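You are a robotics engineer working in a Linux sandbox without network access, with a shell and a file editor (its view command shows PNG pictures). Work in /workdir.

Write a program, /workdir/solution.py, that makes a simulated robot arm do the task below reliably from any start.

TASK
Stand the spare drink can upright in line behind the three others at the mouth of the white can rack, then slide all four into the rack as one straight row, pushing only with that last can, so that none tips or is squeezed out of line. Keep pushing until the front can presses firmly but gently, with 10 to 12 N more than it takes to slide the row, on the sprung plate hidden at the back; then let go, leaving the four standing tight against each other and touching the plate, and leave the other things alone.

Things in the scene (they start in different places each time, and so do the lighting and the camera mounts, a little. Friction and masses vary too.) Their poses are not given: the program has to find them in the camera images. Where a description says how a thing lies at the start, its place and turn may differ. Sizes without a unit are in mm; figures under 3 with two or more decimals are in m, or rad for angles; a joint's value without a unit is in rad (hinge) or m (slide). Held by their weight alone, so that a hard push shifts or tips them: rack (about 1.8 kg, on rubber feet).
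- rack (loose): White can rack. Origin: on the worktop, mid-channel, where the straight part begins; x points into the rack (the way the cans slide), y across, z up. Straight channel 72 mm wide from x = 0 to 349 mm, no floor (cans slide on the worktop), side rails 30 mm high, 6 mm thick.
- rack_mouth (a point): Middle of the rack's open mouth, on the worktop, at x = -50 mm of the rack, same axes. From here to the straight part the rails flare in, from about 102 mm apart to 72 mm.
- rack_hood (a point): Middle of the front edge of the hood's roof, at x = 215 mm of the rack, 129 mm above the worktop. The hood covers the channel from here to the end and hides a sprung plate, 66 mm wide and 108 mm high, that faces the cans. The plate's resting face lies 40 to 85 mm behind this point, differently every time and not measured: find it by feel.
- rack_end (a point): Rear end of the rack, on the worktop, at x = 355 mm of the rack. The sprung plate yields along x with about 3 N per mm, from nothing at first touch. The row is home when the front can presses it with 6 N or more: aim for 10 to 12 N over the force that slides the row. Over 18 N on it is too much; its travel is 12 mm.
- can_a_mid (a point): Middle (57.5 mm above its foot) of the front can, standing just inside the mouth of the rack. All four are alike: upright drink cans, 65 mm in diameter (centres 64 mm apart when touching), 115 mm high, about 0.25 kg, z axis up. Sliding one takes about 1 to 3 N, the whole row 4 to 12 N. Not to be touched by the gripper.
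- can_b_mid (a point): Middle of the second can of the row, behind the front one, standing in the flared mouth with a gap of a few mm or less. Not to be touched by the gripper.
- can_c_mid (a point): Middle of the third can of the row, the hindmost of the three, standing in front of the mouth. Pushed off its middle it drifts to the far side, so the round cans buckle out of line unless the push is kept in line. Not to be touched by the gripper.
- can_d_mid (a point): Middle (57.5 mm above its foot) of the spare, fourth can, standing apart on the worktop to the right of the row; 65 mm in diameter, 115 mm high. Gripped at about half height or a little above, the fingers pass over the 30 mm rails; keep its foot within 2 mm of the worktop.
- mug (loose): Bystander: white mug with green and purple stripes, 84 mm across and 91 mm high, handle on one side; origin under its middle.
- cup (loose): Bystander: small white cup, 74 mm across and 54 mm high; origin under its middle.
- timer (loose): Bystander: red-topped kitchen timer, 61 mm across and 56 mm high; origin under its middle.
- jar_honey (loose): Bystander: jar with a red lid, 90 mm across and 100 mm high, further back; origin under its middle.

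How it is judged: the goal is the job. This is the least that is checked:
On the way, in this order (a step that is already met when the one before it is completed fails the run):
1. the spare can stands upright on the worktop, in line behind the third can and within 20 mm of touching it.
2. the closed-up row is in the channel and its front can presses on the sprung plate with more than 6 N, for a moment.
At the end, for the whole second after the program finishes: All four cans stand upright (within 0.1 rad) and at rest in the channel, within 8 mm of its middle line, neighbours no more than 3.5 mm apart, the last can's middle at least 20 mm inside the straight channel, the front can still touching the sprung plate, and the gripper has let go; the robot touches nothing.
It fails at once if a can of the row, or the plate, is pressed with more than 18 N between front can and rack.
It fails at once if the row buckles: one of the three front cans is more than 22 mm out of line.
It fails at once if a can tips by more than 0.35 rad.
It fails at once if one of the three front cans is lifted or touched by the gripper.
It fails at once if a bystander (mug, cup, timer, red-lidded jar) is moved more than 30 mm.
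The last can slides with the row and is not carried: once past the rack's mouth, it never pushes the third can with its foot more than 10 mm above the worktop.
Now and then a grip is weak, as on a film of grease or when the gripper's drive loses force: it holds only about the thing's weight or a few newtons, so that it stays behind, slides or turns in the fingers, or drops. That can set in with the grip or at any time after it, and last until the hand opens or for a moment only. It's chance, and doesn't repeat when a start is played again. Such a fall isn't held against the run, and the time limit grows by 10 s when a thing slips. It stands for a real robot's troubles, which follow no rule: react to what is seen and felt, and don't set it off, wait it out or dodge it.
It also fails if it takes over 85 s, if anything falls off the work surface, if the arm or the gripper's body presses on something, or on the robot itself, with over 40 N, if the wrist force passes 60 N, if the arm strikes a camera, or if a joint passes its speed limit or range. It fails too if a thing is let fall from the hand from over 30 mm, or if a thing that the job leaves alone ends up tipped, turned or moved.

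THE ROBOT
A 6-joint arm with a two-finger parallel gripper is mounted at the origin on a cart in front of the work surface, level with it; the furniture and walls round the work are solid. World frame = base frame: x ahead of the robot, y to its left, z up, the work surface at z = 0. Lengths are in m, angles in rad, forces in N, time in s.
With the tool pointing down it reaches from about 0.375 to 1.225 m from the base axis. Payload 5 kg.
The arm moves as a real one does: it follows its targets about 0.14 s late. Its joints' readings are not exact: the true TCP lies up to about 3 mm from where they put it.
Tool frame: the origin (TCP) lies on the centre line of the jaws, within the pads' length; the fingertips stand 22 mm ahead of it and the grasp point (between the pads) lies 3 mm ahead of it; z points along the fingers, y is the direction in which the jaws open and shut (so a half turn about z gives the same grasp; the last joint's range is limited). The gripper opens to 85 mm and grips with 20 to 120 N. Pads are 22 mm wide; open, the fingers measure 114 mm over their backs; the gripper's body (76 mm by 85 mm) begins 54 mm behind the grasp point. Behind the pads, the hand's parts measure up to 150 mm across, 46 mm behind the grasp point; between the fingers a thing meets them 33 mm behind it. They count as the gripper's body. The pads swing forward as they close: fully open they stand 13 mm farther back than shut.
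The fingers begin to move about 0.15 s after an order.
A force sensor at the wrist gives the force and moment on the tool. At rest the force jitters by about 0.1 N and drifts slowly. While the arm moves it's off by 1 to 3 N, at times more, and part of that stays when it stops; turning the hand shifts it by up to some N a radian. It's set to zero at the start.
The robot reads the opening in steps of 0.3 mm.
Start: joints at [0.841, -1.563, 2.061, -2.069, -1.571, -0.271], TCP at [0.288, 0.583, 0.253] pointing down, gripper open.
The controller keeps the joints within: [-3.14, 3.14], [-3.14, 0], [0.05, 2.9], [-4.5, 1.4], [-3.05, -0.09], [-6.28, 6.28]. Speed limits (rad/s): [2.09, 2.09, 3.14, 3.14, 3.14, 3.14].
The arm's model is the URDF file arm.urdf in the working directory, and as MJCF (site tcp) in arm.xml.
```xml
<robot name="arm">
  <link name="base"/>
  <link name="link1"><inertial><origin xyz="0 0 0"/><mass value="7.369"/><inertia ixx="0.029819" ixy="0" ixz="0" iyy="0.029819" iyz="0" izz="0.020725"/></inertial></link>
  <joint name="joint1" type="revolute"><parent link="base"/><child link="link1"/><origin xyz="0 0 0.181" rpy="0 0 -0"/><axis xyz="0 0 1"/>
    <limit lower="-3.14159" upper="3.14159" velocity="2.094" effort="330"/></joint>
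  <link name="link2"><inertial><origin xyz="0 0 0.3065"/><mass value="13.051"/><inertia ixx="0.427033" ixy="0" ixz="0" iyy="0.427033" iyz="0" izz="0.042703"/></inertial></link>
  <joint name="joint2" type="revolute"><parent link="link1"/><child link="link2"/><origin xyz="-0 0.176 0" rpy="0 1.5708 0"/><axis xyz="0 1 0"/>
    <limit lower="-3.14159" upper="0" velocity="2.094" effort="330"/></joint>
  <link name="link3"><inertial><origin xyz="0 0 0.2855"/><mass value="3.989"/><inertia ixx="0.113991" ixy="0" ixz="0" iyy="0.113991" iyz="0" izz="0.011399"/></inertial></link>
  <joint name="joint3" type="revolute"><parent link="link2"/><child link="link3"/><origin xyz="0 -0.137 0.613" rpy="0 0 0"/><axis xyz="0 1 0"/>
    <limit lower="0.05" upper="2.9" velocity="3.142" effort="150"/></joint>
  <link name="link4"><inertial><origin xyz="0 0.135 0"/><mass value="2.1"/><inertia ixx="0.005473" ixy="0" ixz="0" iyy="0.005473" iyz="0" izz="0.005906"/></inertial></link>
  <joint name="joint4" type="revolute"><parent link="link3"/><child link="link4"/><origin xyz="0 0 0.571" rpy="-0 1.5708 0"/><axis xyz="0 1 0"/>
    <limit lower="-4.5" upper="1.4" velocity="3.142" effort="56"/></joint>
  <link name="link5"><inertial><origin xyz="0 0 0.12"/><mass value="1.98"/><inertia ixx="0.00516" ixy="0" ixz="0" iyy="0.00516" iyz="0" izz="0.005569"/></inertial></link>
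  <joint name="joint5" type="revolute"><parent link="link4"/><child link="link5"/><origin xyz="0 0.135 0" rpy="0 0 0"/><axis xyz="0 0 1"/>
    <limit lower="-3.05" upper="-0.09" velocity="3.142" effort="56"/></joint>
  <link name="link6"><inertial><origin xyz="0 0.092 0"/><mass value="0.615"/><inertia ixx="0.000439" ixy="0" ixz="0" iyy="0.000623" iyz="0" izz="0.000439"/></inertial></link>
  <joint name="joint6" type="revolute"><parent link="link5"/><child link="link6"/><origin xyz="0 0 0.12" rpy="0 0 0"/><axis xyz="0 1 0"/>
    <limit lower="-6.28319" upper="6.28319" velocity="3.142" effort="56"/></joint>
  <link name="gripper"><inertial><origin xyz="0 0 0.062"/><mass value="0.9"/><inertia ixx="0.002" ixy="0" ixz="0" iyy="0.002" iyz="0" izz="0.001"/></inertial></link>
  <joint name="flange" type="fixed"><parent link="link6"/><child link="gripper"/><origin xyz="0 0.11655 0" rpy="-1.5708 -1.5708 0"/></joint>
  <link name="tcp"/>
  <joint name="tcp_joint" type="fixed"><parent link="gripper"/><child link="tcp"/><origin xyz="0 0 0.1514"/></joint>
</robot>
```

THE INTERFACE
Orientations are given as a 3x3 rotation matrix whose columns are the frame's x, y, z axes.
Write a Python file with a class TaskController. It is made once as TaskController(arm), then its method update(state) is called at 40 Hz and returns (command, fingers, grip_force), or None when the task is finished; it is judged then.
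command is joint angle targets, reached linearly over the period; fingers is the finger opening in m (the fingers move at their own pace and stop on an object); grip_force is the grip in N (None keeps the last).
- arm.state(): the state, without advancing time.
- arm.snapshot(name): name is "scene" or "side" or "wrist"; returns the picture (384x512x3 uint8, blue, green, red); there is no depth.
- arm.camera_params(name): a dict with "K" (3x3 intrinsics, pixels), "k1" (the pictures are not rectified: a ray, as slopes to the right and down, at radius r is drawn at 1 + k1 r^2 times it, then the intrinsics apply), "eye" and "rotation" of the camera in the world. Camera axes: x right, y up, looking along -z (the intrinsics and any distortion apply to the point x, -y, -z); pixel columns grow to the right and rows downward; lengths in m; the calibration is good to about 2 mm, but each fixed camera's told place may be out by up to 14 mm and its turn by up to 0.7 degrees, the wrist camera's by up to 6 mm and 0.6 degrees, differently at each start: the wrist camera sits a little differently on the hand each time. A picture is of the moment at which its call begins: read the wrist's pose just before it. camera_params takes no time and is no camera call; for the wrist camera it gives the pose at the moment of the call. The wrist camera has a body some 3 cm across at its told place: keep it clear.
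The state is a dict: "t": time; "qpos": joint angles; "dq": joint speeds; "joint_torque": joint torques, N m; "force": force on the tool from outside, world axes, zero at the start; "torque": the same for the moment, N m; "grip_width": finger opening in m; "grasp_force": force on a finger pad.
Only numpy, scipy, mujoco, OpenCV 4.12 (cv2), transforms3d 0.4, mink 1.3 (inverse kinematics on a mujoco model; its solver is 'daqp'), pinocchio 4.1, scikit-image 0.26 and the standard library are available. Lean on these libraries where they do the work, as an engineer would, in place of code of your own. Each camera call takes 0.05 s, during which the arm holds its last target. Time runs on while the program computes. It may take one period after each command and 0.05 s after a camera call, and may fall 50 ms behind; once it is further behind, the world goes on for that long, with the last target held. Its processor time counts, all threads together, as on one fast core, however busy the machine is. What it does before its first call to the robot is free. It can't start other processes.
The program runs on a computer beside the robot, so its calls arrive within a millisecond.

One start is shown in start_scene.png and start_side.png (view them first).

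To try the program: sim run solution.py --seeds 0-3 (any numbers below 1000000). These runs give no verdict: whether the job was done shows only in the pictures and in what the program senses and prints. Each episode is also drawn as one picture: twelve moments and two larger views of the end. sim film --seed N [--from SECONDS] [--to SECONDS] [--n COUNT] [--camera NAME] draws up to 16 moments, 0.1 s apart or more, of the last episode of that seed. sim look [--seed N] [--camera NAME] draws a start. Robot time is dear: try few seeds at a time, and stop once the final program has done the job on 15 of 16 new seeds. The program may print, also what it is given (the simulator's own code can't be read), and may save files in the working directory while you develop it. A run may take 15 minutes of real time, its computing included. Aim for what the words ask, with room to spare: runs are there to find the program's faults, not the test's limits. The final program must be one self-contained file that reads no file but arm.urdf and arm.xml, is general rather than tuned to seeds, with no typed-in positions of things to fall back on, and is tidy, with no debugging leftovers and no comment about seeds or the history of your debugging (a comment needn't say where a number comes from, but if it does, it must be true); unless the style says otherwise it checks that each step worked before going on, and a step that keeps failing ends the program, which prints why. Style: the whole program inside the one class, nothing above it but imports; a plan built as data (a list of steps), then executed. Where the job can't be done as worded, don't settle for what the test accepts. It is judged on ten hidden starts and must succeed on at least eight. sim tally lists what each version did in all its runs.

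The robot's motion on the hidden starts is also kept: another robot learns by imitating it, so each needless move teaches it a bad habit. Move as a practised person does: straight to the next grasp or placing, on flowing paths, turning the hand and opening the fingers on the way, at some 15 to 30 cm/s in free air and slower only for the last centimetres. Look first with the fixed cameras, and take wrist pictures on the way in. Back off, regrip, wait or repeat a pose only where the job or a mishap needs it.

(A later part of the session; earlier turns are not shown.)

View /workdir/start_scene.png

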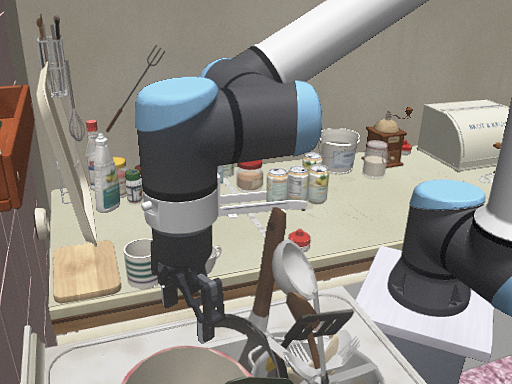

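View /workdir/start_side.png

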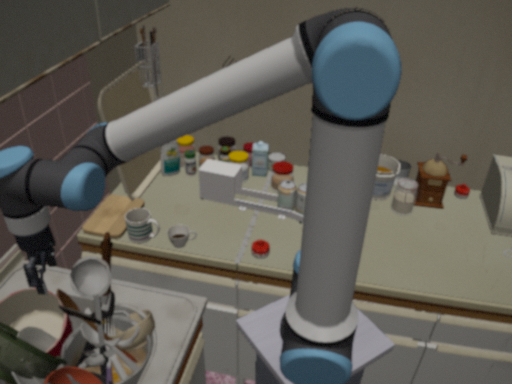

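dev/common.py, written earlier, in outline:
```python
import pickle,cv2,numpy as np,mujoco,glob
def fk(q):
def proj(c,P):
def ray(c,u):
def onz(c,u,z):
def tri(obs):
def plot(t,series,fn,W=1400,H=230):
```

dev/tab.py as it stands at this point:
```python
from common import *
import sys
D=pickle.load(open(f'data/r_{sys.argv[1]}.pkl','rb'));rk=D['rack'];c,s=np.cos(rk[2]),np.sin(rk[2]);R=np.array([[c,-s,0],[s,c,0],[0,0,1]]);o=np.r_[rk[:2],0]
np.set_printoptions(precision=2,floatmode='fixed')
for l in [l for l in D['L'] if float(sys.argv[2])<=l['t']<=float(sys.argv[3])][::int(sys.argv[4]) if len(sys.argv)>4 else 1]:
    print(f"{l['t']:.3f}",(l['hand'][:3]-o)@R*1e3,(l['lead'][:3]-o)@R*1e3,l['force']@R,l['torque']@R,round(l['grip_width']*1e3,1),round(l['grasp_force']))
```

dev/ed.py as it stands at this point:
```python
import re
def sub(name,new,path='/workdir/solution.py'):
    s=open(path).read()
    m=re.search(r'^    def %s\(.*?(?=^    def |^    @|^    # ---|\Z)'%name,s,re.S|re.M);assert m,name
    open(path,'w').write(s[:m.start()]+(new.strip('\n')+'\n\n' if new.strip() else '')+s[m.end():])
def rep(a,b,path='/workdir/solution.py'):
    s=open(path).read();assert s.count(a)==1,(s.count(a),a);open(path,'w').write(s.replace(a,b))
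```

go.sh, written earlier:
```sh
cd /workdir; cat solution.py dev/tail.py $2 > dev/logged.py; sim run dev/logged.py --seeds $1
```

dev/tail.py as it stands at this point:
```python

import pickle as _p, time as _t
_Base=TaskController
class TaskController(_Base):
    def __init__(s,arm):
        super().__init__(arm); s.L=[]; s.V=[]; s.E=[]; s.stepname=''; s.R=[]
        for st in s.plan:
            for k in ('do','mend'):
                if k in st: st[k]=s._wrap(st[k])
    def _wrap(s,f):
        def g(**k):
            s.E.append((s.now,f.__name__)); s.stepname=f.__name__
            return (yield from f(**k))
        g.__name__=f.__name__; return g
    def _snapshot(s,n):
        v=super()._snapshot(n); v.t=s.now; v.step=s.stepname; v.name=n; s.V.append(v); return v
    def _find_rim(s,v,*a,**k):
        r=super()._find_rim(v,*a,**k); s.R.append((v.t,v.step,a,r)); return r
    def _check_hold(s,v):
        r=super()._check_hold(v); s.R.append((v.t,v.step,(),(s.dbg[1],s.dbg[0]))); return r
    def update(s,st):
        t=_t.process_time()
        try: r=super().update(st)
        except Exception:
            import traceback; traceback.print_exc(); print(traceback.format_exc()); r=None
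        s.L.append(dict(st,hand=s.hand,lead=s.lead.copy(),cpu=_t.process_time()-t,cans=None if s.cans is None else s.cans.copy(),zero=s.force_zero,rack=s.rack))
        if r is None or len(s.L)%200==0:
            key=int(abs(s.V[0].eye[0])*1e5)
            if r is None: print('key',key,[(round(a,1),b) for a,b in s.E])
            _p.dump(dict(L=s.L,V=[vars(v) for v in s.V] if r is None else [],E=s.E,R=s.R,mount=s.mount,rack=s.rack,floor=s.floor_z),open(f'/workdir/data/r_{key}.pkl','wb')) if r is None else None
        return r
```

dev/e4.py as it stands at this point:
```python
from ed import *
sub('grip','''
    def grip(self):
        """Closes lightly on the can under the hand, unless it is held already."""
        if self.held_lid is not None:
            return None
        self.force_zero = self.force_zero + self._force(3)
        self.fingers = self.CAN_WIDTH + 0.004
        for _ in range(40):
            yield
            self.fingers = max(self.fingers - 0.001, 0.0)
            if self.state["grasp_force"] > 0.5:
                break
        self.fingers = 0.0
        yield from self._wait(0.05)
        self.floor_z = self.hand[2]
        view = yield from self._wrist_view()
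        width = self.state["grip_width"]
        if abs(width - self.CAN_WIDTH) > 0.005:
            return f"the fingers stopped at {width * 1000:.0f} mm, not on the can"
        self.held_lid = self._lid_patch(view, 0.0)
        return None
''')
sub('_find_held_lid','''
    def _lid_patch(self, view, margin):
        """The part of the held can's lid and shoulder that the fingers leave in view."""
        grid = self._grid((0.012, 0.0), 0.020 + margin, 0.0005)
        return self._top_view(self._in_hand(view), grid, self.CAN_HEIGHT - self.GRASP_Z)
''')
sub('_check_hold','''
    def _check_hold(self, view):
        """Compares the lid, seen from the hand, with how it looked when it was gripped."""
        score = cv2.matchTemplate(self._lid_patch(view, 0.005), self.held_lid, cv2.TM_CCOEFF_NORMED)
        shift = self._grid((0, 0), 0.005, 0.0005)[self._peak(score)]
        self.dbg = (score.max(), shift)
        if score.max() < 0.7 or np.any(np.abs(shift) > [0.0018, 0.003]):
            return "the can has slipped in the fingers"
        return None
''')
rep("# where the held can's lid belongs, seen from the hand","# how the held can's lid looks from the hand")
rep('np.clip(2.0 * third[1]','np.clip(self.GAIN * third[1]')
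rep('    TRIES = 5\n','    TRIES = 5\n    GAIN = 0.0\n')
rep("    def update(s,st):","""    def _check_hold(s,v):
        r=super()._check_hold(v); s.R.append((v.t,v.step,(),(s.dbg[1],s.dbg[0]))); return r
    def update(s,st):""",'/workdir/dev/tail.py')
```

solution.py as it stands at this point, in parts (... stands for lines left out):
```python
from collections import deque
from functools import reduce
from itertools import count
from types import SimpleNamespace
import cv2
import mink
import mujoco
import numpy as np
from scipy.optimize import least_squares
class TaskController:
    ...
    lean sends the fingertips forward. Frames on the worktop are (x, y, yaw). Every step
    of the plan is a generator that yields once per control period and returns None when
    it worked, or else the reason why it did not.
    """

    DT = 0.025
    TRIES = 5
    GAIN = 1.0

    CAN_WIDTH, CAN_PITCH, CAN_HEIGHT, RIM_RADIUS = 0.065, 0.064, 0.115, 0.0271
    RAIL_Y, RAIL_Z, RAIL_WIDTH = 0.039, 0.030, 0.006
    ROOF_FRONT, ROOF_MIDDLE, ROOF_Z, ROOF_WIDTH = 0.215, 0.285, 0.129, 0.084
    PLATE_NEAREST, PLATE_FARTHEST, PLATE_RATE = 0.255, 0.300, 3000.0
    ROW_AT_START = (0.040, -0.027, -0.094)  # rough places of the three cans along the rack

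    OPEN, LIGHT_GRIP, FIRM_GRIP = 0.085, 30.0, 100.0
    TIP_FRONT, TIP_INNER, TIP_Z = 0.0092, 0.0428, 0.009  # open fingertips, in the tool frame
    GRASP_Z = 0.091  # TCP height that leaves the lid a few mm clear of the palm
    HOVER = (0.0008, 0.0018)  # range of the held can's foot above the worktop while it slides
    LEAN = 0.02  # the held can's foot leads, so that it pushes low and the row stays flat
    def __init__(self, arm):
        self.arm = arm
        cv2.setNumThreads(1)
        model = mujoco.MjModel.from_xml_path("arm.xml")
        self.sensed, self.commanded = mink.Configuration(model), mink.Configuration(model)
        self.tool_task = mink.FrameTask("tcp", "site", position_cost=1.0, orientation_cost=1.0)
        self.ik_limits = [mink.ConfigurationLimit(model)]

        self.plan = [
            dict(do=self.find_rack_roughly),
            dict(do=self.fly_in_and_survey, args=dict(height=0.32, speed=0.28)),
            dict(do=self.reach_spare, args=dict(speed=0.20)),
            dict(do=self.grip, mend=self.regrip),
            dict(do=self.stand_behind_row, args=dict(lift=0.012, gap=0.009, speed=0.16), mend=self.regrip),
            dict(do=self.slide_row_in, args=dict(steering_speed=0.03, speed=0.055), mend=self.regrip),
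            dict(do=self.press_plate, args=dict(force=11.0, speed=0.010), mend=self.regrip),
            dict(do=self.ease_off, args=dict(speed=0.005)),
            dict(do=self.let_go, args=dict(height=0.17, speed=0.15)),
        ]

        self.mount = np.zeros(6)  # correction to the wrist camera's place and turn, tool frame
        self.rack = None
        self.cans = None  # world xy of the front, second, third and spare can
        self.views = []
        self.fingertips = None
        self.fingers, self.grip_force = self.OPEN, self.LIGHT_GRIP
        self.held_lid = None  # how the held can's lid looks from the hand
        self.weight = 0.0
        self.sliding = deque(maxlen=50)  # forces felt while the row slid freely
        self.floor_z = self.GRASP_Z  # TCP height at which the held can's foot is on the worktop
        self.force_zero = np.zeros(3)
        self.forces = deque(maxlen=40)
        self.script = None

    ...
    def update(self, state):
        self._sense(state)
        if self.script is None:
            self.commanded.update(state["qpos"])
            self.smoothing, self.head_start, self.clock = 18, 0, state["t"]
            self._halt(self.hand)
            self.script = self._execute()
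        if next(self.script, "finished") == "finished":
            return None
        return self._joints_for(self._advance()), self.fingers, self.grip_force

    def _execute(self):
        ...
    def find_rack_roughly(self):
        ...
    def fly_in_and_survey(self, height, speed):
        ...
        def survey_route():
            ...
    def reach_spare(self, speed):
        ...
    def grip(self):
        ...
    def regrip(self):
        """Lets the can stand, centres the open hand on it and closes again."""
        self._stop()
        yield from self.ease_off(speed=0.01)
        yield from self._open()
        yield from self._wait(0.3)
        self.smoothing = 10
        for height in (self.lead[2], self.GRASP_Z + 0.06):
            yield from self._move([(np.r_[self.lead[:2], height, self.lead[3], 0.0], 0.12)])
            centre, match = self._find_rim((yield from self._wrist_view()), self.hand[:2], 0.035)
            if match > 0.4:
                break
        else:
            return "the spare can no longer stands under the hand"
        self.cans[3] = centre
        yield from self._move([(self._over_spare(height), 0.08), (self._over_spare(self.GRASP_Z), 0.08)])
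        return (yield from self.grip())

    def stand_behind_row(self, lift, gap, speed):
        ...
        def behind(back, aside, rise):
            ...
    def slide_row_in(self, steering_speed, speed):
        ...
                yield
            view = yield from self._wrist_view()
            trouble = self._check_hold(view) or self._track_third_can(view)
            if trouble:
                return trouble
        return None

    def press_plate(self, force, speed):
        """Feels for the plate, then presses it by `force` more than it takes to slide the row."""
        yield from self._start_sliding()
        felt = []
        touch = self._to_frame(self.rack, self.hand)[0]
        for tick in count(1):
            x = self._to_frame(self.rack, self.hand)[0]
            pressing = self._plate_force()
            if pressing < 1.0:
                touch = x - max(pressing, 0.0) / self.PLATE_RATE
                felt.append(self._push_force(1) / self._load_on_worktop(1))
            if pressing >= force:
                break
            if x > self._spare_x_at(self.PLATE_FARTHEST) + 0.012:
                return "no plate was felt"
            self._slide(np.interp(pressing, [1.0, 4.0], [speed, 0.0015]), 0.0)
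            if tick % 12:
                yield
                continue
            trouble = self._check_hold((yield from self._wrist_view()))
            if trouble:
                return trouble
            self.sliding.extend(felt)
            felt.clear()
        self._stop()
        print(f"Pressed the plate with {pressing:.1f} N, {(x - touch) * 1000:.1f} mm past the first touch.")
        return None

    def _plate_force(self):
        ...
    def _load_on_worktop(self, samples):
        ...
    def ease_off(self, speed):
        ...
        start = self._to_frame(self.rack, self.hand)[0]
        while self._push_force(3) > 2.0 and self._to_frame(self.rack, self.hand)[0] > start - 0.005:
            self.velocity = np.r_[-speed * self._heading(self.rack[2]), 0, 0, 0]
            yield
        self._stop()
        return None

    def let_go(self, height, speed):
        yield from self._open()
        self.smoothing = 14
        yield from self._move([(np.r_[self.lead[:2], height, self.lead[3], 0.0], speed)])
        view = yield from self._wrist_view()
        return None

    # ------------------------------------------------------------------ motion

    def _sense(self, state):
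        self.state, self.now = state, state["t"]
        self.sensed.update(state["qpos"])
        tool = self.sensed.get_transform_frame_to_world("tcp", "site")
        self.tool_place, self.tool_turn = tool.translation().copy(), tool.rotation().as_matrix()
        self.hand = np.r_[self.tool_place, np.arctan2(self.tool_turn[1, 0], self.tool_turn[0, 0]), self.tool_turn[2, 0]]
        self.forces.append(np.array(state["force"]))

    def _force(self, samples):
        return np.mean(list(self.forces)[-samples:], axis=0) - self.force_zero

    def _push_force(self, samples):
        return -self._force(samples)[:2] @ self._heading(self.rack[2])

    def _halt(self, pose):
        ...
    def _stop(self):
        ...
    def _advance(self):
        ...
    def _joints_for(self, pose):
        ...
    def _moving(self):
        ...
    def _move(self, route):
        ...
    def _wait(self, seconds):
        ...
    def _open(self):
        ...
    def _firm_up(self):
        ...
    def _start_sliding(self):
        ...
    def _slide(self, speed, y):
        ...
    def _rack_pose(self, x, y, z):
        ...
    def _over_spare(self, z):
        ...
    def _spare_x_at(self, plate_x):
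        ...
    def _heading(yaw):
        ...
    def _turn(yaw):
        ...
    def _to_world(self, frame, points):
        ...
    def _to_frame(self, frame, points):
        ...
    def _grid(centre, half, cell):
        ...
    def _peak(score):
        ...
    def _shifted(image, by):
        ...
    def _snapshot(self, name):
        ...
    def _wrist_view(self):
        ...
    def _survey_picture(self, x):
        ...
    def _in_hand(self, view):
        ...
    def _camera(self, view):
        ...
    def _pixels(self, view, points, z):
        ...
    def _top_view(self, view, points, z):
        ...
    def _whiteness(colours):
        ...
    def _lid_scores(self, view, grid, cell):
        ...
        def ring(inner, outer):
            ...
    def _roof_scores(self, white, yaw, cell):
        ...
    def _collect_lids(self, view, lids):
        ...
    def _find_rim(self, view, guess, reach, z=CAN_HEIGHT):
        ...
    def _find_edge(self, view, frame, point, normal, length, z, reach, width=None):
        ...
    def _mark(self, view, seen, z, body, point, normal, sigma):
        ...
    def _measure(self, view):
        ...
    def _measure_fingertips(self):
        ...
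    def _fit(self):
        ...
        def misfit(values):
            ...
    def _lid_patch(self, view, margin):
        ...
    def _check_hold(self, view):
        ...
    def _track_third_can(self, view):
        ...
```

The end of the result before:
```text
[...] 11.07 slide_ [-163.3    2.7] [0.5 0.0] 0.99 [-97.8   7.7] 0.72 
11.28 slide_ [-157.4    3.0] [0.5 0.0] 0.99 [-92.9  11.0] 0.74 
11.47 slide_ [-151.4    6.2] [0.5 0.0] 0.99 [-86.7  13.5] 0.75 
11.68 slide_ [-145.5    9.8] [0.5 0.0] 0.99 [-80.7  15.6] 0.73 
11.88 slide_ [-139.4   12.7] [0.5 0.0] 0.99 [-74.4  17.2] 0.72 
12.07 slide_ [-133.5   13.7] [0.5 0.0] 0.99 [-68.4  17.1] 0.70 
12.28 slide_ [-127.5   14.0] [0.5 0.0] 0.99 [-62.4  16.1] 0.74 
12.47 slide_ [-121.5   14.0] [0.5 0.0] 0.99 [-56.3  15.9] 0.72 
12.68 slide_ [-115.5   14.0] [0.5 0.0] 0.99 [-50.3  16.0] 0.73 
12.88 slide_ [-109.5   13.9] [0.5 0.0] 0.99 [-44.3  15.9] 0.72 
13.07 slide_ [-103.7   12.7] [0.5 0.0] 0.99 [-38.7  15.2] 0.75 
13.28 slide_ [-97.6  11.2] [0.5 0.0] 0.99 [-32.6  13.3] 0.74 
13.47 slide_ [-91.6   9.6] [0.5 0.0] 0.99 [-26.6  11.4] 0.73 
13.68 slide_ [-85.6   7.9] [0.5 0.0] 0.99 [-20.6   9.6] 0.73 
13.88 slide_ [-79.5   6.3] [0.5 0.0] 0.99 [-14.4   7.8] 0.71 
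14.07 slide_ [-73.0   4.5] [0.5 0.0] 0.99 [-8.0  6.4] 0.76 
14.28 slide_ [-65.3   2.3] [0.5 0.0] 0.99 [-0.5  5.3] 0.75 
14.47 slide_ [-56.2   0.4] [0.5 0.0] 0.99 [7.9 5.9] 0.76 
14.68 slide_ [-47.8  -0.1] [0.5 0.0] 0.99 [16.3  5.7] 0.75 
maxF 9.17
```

```bash
cd /workdir; cat > dev/rails.py <<'E'
from common import *
import sys,os;os.chdir('/workdir');sys.path.insert(0,'/workdir')
from solution import TaskController as T
from types import SimpleNamespace as S
D=pickle.load(open(f'data/r_{sys.argv[1]}.pkl','rb'));c=T(None);c.mount=D['mount'];c.rack=D['rack']
np.set_printoptions(precision=1,floatmode='fixed');ims=[]
for v in D['V'][2:]:
    v=S(**v);hx=c._to_frame(c.rack,v.place)[0]
    if v.step in('stand_behind_row','grip'):continue
    o=[]
    for x in ((.025,.075,.125,.175) if v.place[2]>.12 else (hx+.105,)):
      for y in(-.039,.039):
        r=c._find_edge(v,c.rack,np.array([x,y]),(0,1),.02,.03,.01,.006) if x>.01 else None
        o.append(np.nan if r is None else (c._to_frame(c.rack,r)[1]-y)*1e3)
    print(f'{v.t:.2f} {hx*1e3:.0f}',np.array(o))
V=[v for v in D['V'] if v['step']=='slide_row_in']
cv2.imwrite('pics/h.png',np.vstack([np.hstack([cv2.resize(V[i]['image'][:300,60:360],None,fx=1.7,fy=1.7) for i in r]) for r in((2,3,4),(5,12,-1))]))
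E
python dev/rails.py 3244;python dev/rails.py 1281; python dev/tab.py 1281 10.7 11.3
```

View /workdir/pics/h.png

```text
0.35 262 [nan nan nan nan nan nan nan nan]
3.23 218 [ 0.1 -0.0 -0.1  0.2 -0.1  0.3 -0.2  0.1]
3.45 170 [-0.1  0.0  0.6  0.2 -0.2  0.2  0.5 -0.1]
3.70 117 [ 0.0 -0.0  0.2 -0.1  0.1  0.2  0.2 -0.2]
3.95 71 [-0.1  7.8 -0.1 -0.1 -0.2 -0.0  0.1 -0.4]
4.25 30 [-0.1  0.0 -0.1 -0.2 -0.1 -0.1 -0.0 -0.4]
5.58 -135 [nan nan nan nan nan nan nan nan]
11.25 -177 [nan nan]
11.45 -173 [nan nan]
11.65 -167 [nan nan]
11.85 -161 [nan nan]
12.05 -155 [nan nan]
12.25 -149 [nan nan]
12.45 -143 [nan nan]
12.65 -137 [nan nan]
12.85 -131 [nan nan]
13.05 -125 [nan nan]
13.25 -119 [nan nan]
13.45 -113 [nan nan]
13.65 -107 [nan nan]
13.85 -101 [nan nan]
14.05 -95 [nan nan]
14.25 -89 [0.5 0.4]
14.45 -83 [0.5 0.3]
14.65 -77 [-0.3  6.9]
14.85 -70 [-1.0 -1.2]
15.05 -62 [-1.0 -0.8]
15.25 -52 [-1.1 -0.8]
15.45 -46 [-0.9 -0.8]
2.60 342 [nan 9.5 0.2 nan 0.5 nan nan nan]
3.12 256 [ nan -0.0  nan  0.2  0.3  0.4  nan  nan]
3.55 165 [ 0.3 -0.4  0.1  0.1 -0.1  0.0  0.5  0.0]
3.77 118 [ 0.0 -0.4 -0.0 -0.2 -0.1 -0.2  0.1 -0.2]
4.05 69 [ 0.4  9.1 -0.4 -0.2  0.0 -0.2  0.1 -0.4]
4.35 30 [ 0.6  nan -0.4 -0.3 -0.1 -0.2  0.0  8.1]
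4.67 -12 [ 0.1  nan -0.7 -0.4 -0.0 -0.4  nan  nan]
5.22 -74 [0.3 nan nan nan nan nan nan nan]
10.47 -179 [nan nan]
10.68 -175 [nan nan]
10.88 -169 [nan nan]
11.07 -163 [nan nan]
11.28 -157 [nan nan]
11.47 -151 [nan nan]
11.68 -145 [nan nan]
11.88 -139 [nan nan]
12.07 -133 [nan nan]
12.28 -127 [nan nan]
12.47 -121 [nan nan]
12.68 -115 [nan nan]
12.88 -109 [nan nan]
13.07 -104 [nan nan]
13.28 -98 [nan nan]
13.47 -92 [0.9 8.0]
13.68 -86 [0.9 8.0]
13.88 -80 [0.9 7.8]
14.07 -73 [0.8 0.3]
14.28 -65 [0.8 0.5]
14.47 -56 [1.1 nan]
14.68 -48 [1.0 nan]
10.700 [-172.70    2.71   92.52] [-166.19    2.67   92.68] [ 0.07  0.06 -2.16] [-0.02 -0.01  0.00] 62.0 111
10.725 [-172.02    2.76   92.51] [-165.44    2.66   92.68] [-1.35  0.08 -2.51] [-0.04  0.47 -0.00] 62.0 111
10.750 [-171.39    2.75   92.55] [-164.69    2.66   92.68] [-1.36 -0.14 -2.67] [-0.05  0.51 -0.01] 62.0 111
10.775 [-170.68    2.75   92.57] [-163.94    2.65   92.68] [-1.17  0.71 -2.47] [-0.02  0.46 -0.00] 62.0 111
10.800 [-169.93    2.77   92.57] [-162.44    2.64   92.68] [-1.02  0.72 -2.66] [-0.02  0.45 -0.01] 62.0 111
10.825 [-167.70    2.73   92.62] [-160.94    2.64   92.68] [-2.74  1.10 -1.70] [0.06 1.12 0.01] 62.0 111
10.900 [-166.94    2.73   92.62] [-160.19    2.64   92.68] [-3.62  0.03 -1.69] [-0.05  1.42  0.01] 62.0 111
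10.925 [-166.31    2.71   92.65] [-159.44    2.63   92.68] [-4.38 -0.33 -2.62] [-0.07  1.52 -0.01] 62.0 112
10.950 [-165.63    2.68   92.67] [-158.69    2.63   92.68] [-3.32 -0.15 -2.64] [-0.10  1.33 -0.00] 62.0 112
10.975 [-164.88    2.68   92.66] [-157.94    2.63   92.68] [-3.02 -0.65 -2.66] [-0.15  1.13 -0.01] 62.0 111
11.000 [-164.10    2.69   92.64] [-156.44    2.63   92.68] [-2.63 -0.79 -3.20] [-0.17  0.80 -0.02] 62.0 111
11.025 [-161.68    2.67   92.63] [-154.94    3.63   92.68] [-1.63 -0.19 -2.91] [-0.21  0.49 -0.03] 62.0 111
11.100 [-160.95    2.65   92.66] [-154.19    4.13   92.68] [-3.03 -0.11 -2.40] [-0.14  1.08 -0.01] 62.0 111
11.125 [-160.28    2.66   92.66] [-153.44    4.63   92.68] [-3.94 -0.06 -2.73] [-0.04  1.40  0.00] 62.0 111
11.150 [-159.62    2.68   92.66] [-152.69    5.13   92.68] [-4.91 -0.80 -2.59] [-0.22  1.65 -0.03] 62.0 111
11.175 [-158.91    2.71   92.69] [-151.94    5.63   92.68] [-4.49 -0.10 -2.20] [-0.08  1.48 -0.00] 62.0 111
11.200 [-158.17    2.83   92.69] [-150.44    6.63   92.68] [-4.30 -0.61 -2.66] [-0.26  1.47 -0.01] 62.0 111
11.225 [-155.82    3.65   92.69] [-148.94    7.63   92.68] [-4.10 -0.10 -2.75] [-0.12  1.49 -0.01] 62.0 111
11.300 [-155.03    4.05   92.68] [-148.19    8.13   92.68] [-3.27  0.17 -2.89] [-0.16  1.27 -0.01] 62.0 111
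```

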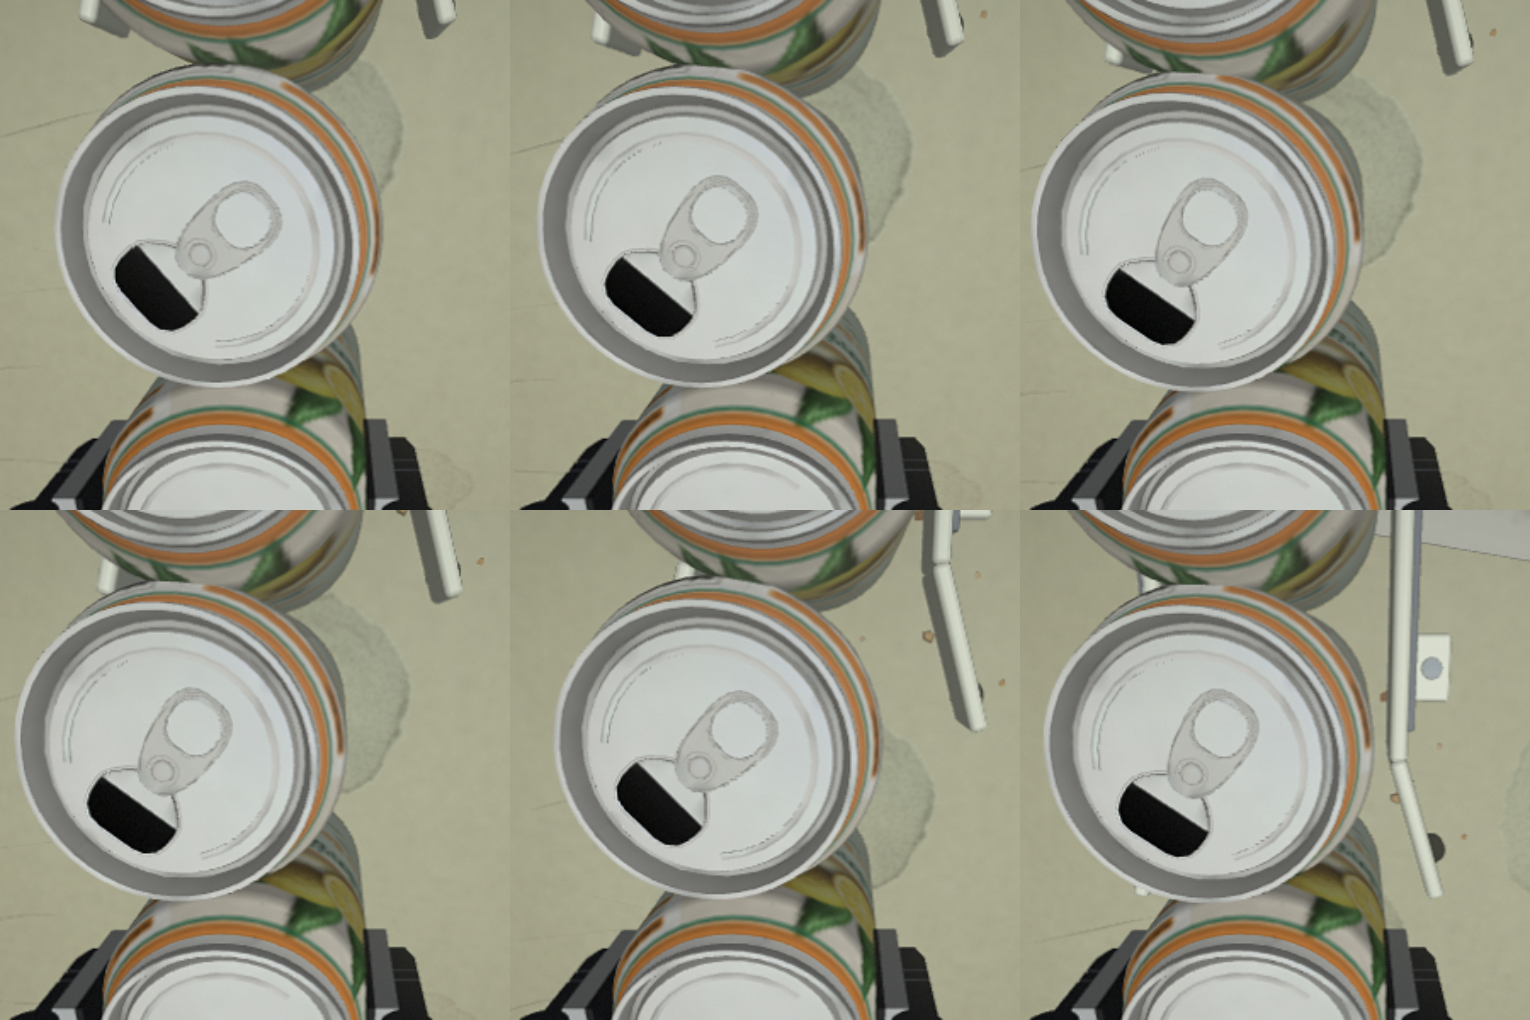

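```bash
cd /workdir; cat > dev/e5.py <<'E'
from ed import *
s=open('/workdir/solution.py').read()
a=s.index('        self.plan = [');b=s.index('        self.mount = np.zeros(6)')
s=s[:a]+'''        regrip = dict(do=self.regrip)
        press = dict(do=self.press_plate, args=dict(force=11.0, speed=0.012), mend=[regrip])
        ease_off = dict(do=self.ease_off, args=dict(speed=0.005))
        self.plan = [
            dict(do=self.find_rack_roughly),
            dict(do=self.fly_in_and_survey, args=dict(height=0.32, speed=0.28)),
            dict(do=self.reach_spare, args=dict(speed=0.20)),
            dict(do=self.grip, mend=[regrip]),
            dict(do=self.stand_behind_row, args=dict(lift=0.012, gap=0.009, speed=0.16), mend=[regrip]),
            dict(do=self.slide_row_in, args=dict(mouth_speed=0.035, speed=0.05), mend=[regrip]),
            press,
            ease_off,
            dict(do=self.let_go, args=dict(height=0.18, speed=0.15), mend=[regrip, press, ease_off]),
        ]

'''+s[b:]
open('/workdir/solution.py','w').write(s)
rep('    GAIN = 1.0\n','')
rep('self.script = self._execute()','self.script = self._execute(self.plan)')
sub('_execute','''
    def _execute(self, steps):
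        """Runs the steps in turn, mending and retrying one that fails; tells whether all worked."""
        for step in steps:
            name = step["do"].__name__
            for attempt in range(1, self.TRIES + 1):
                trouble = yield from step["do"](**step.get("args", {}))
                if trouble is None:
                    break
                print(f"{self.now:.1f} s, {name}: {trouble}")
                self._stop()
                if attempt == self.TRIES or "mend" not in step or not (yield from self._execute(step["mend"])):
                    print(f"Giving up on {name}.")
                    return False
        return True
''')
sub('slide_row_in','''
    def slide_row_in(self, mouth_speed, speed):
        """Pushes the row along the rack's middle line to just short of the nearest plate."""
        yield from self._start_sliding()
        end = self._spare_x_at(self.PLATE_NEAREST) - 0.018
        for tick in count(1):
            x = self._to_frame(self.rack, self.lead)[0]
            if x > end:
                return None
            if self._push_force(4) > 30.0:
                return "the row is jammed"
            self._slide(np.interp(x, [-0.07, -0.05, end - 0.012, end], [mouth_speed, speed, speed, 0.012]), 0.0)
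            if tick % 6:
                yield
                continue
            view = yield from self._wrist_view()
            trouble = self._check_hold(view) or self._track_third_can(view)
            if trouble:
                return trouble
''')
sub('let_go','''
    def let_go(self, height, speed):
        """Stands the can upright against the row, opens, rises and looks at the result."""
        self.smoothing = 6
        upright = self.lead[:2] + self._heading(self.rack[2]) * self.lead[4] * 0.06
        yield from self._move([(np.r_[upright, self.floor_z + 0.0003, self.lead[3], 0.0], 0.015)])
        yield from self._open()
        self.smoothing = 14
        yield from self._move([(np.r_[self.lead[:2], height, self.lead[3:]], speed)])
        view = yield from self._wrist_view()
        x = self._to_frame(self.rack, self.hand)[0]
        found = [self._find_rim(view, self._to_world(self.rack, (x + n * self.CAN_PITCH, 0)), 0.014) for n in (0, 1)]
        if min(match for _, match in found) < 0.4:
            return "the last two cans are not where they belong"
        if np.linalg.norm(found[0][0] - found[1][0]) > self.CAN_PITCH + 0.003:
            return "the last can does not touch the row"
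        print("The row is home.")
        return None
''')
rep('''        self._stop()
        yield from self.ease_off(speed=0.01)''','''        yield from self.ease_off(speed=0.01)''')
rep("""        for st in s.plan:
            for k in ('do','mend'):
                if k in st: st[k]=s._wrap(st[k])""","""        for st in s.plan+s.plan[3]['mend']: st['do']=s._wrap(st['do'])""",'/workdir/dev/tail.py')
E
cd dev; python e5.py; cd ..; cat > dev/sm.py <<'E'
from common import *
import sys,os,time
np.set_printoptions(precision=1,floatmode='fixed',linewidth=200)
for f in sorted(glob.glob('/workdir/data/r_*'),key=os.path.getmtime)[-int(sys.argv[1]):]:
    D=pickle.load(open(f,'rb'));rk=D['rack'];c,s=np.cos(rk[2]),np.sin(rk[2]);R=np.array([[c,-s],[s,c]]);E=dict(D['E'][i][::-1] for i in range(len(D['E']))[::-1])
    if 'slide_row_in' not in E: print(f,'early');continue
    L=D['L'];c0=([l for l in L if l['t']>E['grip']][0]['cans']-rk[:2])@R*1e3
    print(f[14:],'rack',(rk*[1e3,1e3,57.3]),'cans',c0.ravel())
    cs=np.array([(r[0]-rk[:2])@R*1e3 for t,st,a,r in D['R'] if st=='slide_row_in' and a]);print('  c_y',cs[:,1])
    S=[l for l in L if E['slide_row_in']<l['t']<E.get('press_plate',1e9)];F=np.array([np.r_[l['force'][:2]@R,l['force'][2]] for l in S]);X=np.array([(l['hand'][:2]-rk[:2])@R*1e3 for l in S])
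    Fs=np.convolve(-F[:,0],np.ones(3)/3,'same');P=[l for l in L if E.get('press_plate',1e9)<l['t']<E.get('let_go',1e9)]
    h=[r for t,st,a,r in D['R'] if not a]
    print(f'  slide Fmed {np.median(Fs):.1f} max {Fs.max():.1f} at {X[Fs.argmax(),0]:.0f} Fy {abs(F[:,1]).max():.1f}; hold min {min(r[1] for r in h):.2f} shift',np.abs([r[0] for r in h]).max(0)*1e3,
      'press Fmax %.1f'%max([-l['force'][:2]@R[:,0] for l in P]+[0]),'hover %.1f'%(max([l['hand'][2]-D['floor'] for l in P]+[0])*1e3),
      'final',np.array([np.r_[(r[0]-rk[:2])@R*1e3,r[1]] for t,st,a,r in D['R'] if st=='let_go' and a]).ravel())
E
bash dev/go.sh 1-6 | grep -v drawn; python dev/sm.py 6
```

```text
seed 1: ran (43.06 s, 0.21 s of it while the program computed)
  peaks (forces smoothed over 0.04 s; joint_speed as a share of its limit): {'wrist_N': 18.64, 'joint_speed': 0.24}
  printed:
    31.5 s, press_plate: no plate was felt
    34.1 s, press_plate: no plate was felt
    36.7 s, press_plate: no plate was felt
    39.2 s, press_plate: no plate was felt
    41.7 s, press_plate: no plate was felt
    Giving up on press_plate.
    key 1281 [(0.0, 'find_rack_roughly'), (0.3, 'fly_in_and_survey'), (4.7, 'reach_spare'), (6.9, 'grip'), (7.3, 'stand_behind_row'), (10.1, 'slide_row_in'), (15.4, 'press_plate'), (31.5, 'regrip'), (33.5, 'press_plate'), (34.1, 'regrip'), (35.8, 'press_plate'), (36.7, 'regrip'), (38.7, 'press_plate'), (39.2, 'regrip'), (41.2, 'press_plate')]
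seed 2: ran (39.1 s, 0.68 s of it while the program computed)
  peaks (forces smoothed over 0.04 s; joint_speed as a share of its limit): {'wrist_N': 20.83, 'joint_speed': 0.26}
  printed:
    32.4 s, press_plate: no plate was felt
    Pressed the plate with 11.5 N, 1.2 mm past the first touch.
    The row is home.
    key 3967 [(0.0, 'find_rack_roughly'), (0.3, 'fly_in_and_survey'), (4.2, 'reach_spare'), (6.7, 'grip'), (7.2, 'stand_behind_row'), (11.1, 'slide_row_in'), (16.3, 'press_plate'), (32.4, 'regrip'), (34.5, 'press_plate'), (35.1, 'ease_off'), (35.5, 'let_go')]
seed 3: ran (25.4 s, 0.45 s of it while the program computed)
  peaks (forces smoothed over 0.04 s; joint_speed as a share of its limit): {'wrist_N': 23.62, 'joint_speed': 0.23}
  printed:
    Pressed the plate with 11.2 N, 3.7 mm past the first touch.
    The row is home.
    key 2751 [(0.0, 'find_rack_roughly'), (0.3, 'fly_in_and_survey'), (4.0, 'reach_spare'), (6.9, 'grip'), (7.3, 'stand_behind_row'), (10.5, 'slide_row_in'), (15.7, 'press_plate'), (21.5, 'ease_off'), (22.0, 'let_go')]
seed 4: ran (32.91 s, 0.43 s of it while the program computed)
  peaks (forces smoothed over 0.04 s; joint_speed as a share of its limit): {'wrist_N': 21.6, 'joint_speed': 0.23}
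  printed:
    23.3 s, press_plate: no plate was felt
    25.8 s, press_plate: no plate was felt
    27.8 s, press_plate: no plate was felt
    29.5 s, press_plate: no plate was felt
    31.3 s, press_plate: no plate was felt
    Giving up on press_plate.
    key 2240 [(0.0, 'find_rack_roughly'), (0.3, 'fly_in_and_survey'), (5.6, 'reach_spare'), (8.0, 'grip'), (8.4, 'stand_behind_row'), (11.4, 'slide_row_in'), (16.6, 'press_plate'), (23.3, 'regrip'), (25.2, 'press_plate'), (25.8, 'regrip'), (27.6, 'press_plate'), (27.8, 'regrip'), (29.4, 'press_plate'), (29.5, 'regrip'), (31.1, 'press_plate')]
seed 5: ran (27.25 s, 0.2 s of it while the program computed)
  peaks (forces smoothed over 0.04 s; joint_speed as a share of its limit): {'wrist_N': 17.93, 'joint_speed': 0.23}
  printed:
    Pressed the plate with 11.1 N, 11.1 mm past the first touch.
    The row is home.
    key 2361 [(0.0, 'find_rack_roughly'), (0.3, 'fly_in_and_survey'), (4.5, 'reach_spare'), (7.0, 'grip'), (7.5, 'stand_behind_row'), (9.7, 'slide_row_in'), (14.9, 'press_plate'), (23.7, 'ease_off'), (24.1, 'let_go')]
seed 6: ran (24.26 s, 0.21 s of it while the program computed)
  peaks (forces smoothed over 0.04 s; joint_speed as a share of its limit): {'wrist_N': 21.28, 'joint_speed': 0.24}
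  printed:
    Pressed the plate with 11.1 N, 3.7 mm past the first touch.
    The row is home.
    key 1296 [(0.0, 'find_rack_roughly'), (0.2, 'fly_in_and_survey'), (4.6, 'reach_spare'), (7.0, 'grip'), (7.5, 'stand_behind_row'), (9.7, 'slide_row_in'), (14.9, 'press_plate'), (20.6, 'ease_off'), (21.1, 'let_go')]
6 run
r_2751.pkl rack [ 449.4 -141.3   46.7] cans [  27.6   -0.1  -37.9   -1.8 -105.6    0.3 -117.5 -241.1]
  c_y [ 1.2  1.2  0.7 -0.1 -0.7 -1.6 -0.7 -0.2  0.2  0.2  0.1  0.1  0.1  0.0  0.0 -0.0 -0.0 -0.0 -0.0 -0.0 -0.0 -0.0 -0.0 -0.0  0.0]
  slide Fmed 6.9 max 8.2 at -23 Fy 5.3; hold min 0.98 shift [0.5 0.0] press Fmax 23.2 hover 1.9 final [ 72.3   1.3   0.8 136.8  -0.2   0.8]
r_2240.pkl rack [ 485.0 -225.6   37.5] cans [  28.7    0.1  -37.7    0.7 -105.5    1.7 -150.1 -233.0]
  c_y [  3.9   3.8   4.2   7.5  13.1   7.7   2.1  -1.9  -7.5  -7.6  -7.8  -7.8  -7.7  -8.0  -8.9 -10.0 -11.1 -12.3 -13.7 -13.7 -13.7 -14.8 -14.7 -14.6 -14.6]
  slide Fmed 6.4 max 21.6 at -16 Fy 6.8; hold min 0.96 shift [1.5 0.5] press Fmax 20.1 hover 2.0 final []
r_3967.pkl rack [ 409.0 -295.8   37.9] cans [  28.0    0.9  -39.7    0.7 -106.3    0.7   89.5 -144.0]
  c_y [2.4 2.3 2.3 7.0 8.9 7.1 5.7 5.3 4.9 5.0 5.0 5.1 5.1 5.2 5.2 5.3 5.3 5.3 5.3 5.2 5.2 5.1 5.1 5.0 5.0]
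  slide Fmed 6.8 max 9.6 at -63 Fy 5.8; hold min 0.98 shift [1.0 0.5] press Fmax 21.2 hover 2.3 final [ 84.7   0.5   0.8 149.8   6.0   0.8]
r_1281.pkl rack [ 483.1 -218.1   53.4] cans [  27.5   -0.0  -39.1   -2.2 -106.7    1.6  -94.7 -143.6]
  c_y [ 2.7  2.6  2.7 10.8 11.4 11.2 10.2 10.0  9.9  9.8  9.8  9.8  9.8  9.8  9.4  9.4  9.2  9.1  8.9  8.7  8.6  8.5  8.4  8.3  8.2]
  slide Fmed 5.3 max 10.3 at 7 Fy 5.0; hold min 0.97 shift [1.0 0.5] press Fmax 18.9 hover 2.0 final []
r_2361.pkl rack [ 461.2 -194.1   41.3] cans [  27.5   -0.7  -39.6    2.3 -106.0    2.0 -147.3  -92.2]
  c_y [1.5 1.5 1.7 1.6 1.4 1.3 1.2 1.3 1.3 1.4 1.5 1.6 1.6 1.7 1.7 1.7 1.7 1.7 1.7 1.7 1.7 1.7 1.7 1.7 1.7]
  slide Fmed 4.2 max 5.5 at -56 Fy 2.9; hold min 0.98 shift [0.5 0.0] press Fmax 17.7 hover 1.6 final [ 59.2   0.1   0.8 123.3   2.0   0.8]
r_1296.pkl rack [ 421.7 -209.9   43.0] cans [  29.3    0.7  -38.2   -1.8 -106.7    2.4 -132.7  -95.5]
  c_y [ 3.1  3.0  2.7 -0.1 -2.8 -0.5  1.0  0.5  0.7  0.8  0.7  0.6  0.6  0.5  0.4  0.4  0.3  0.3  0.3  0.3  0.2  0.2  0.2  0.1  0.2]
  slide Fmed 7.4 max 8.5 at -15 Fy 2.9; hold min 0.94 shift [1.0 0.5] press Fmax 21.4 hover 1.8 final [ 70.8   0.2   0.8 135.8   0.0   0.7]
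```

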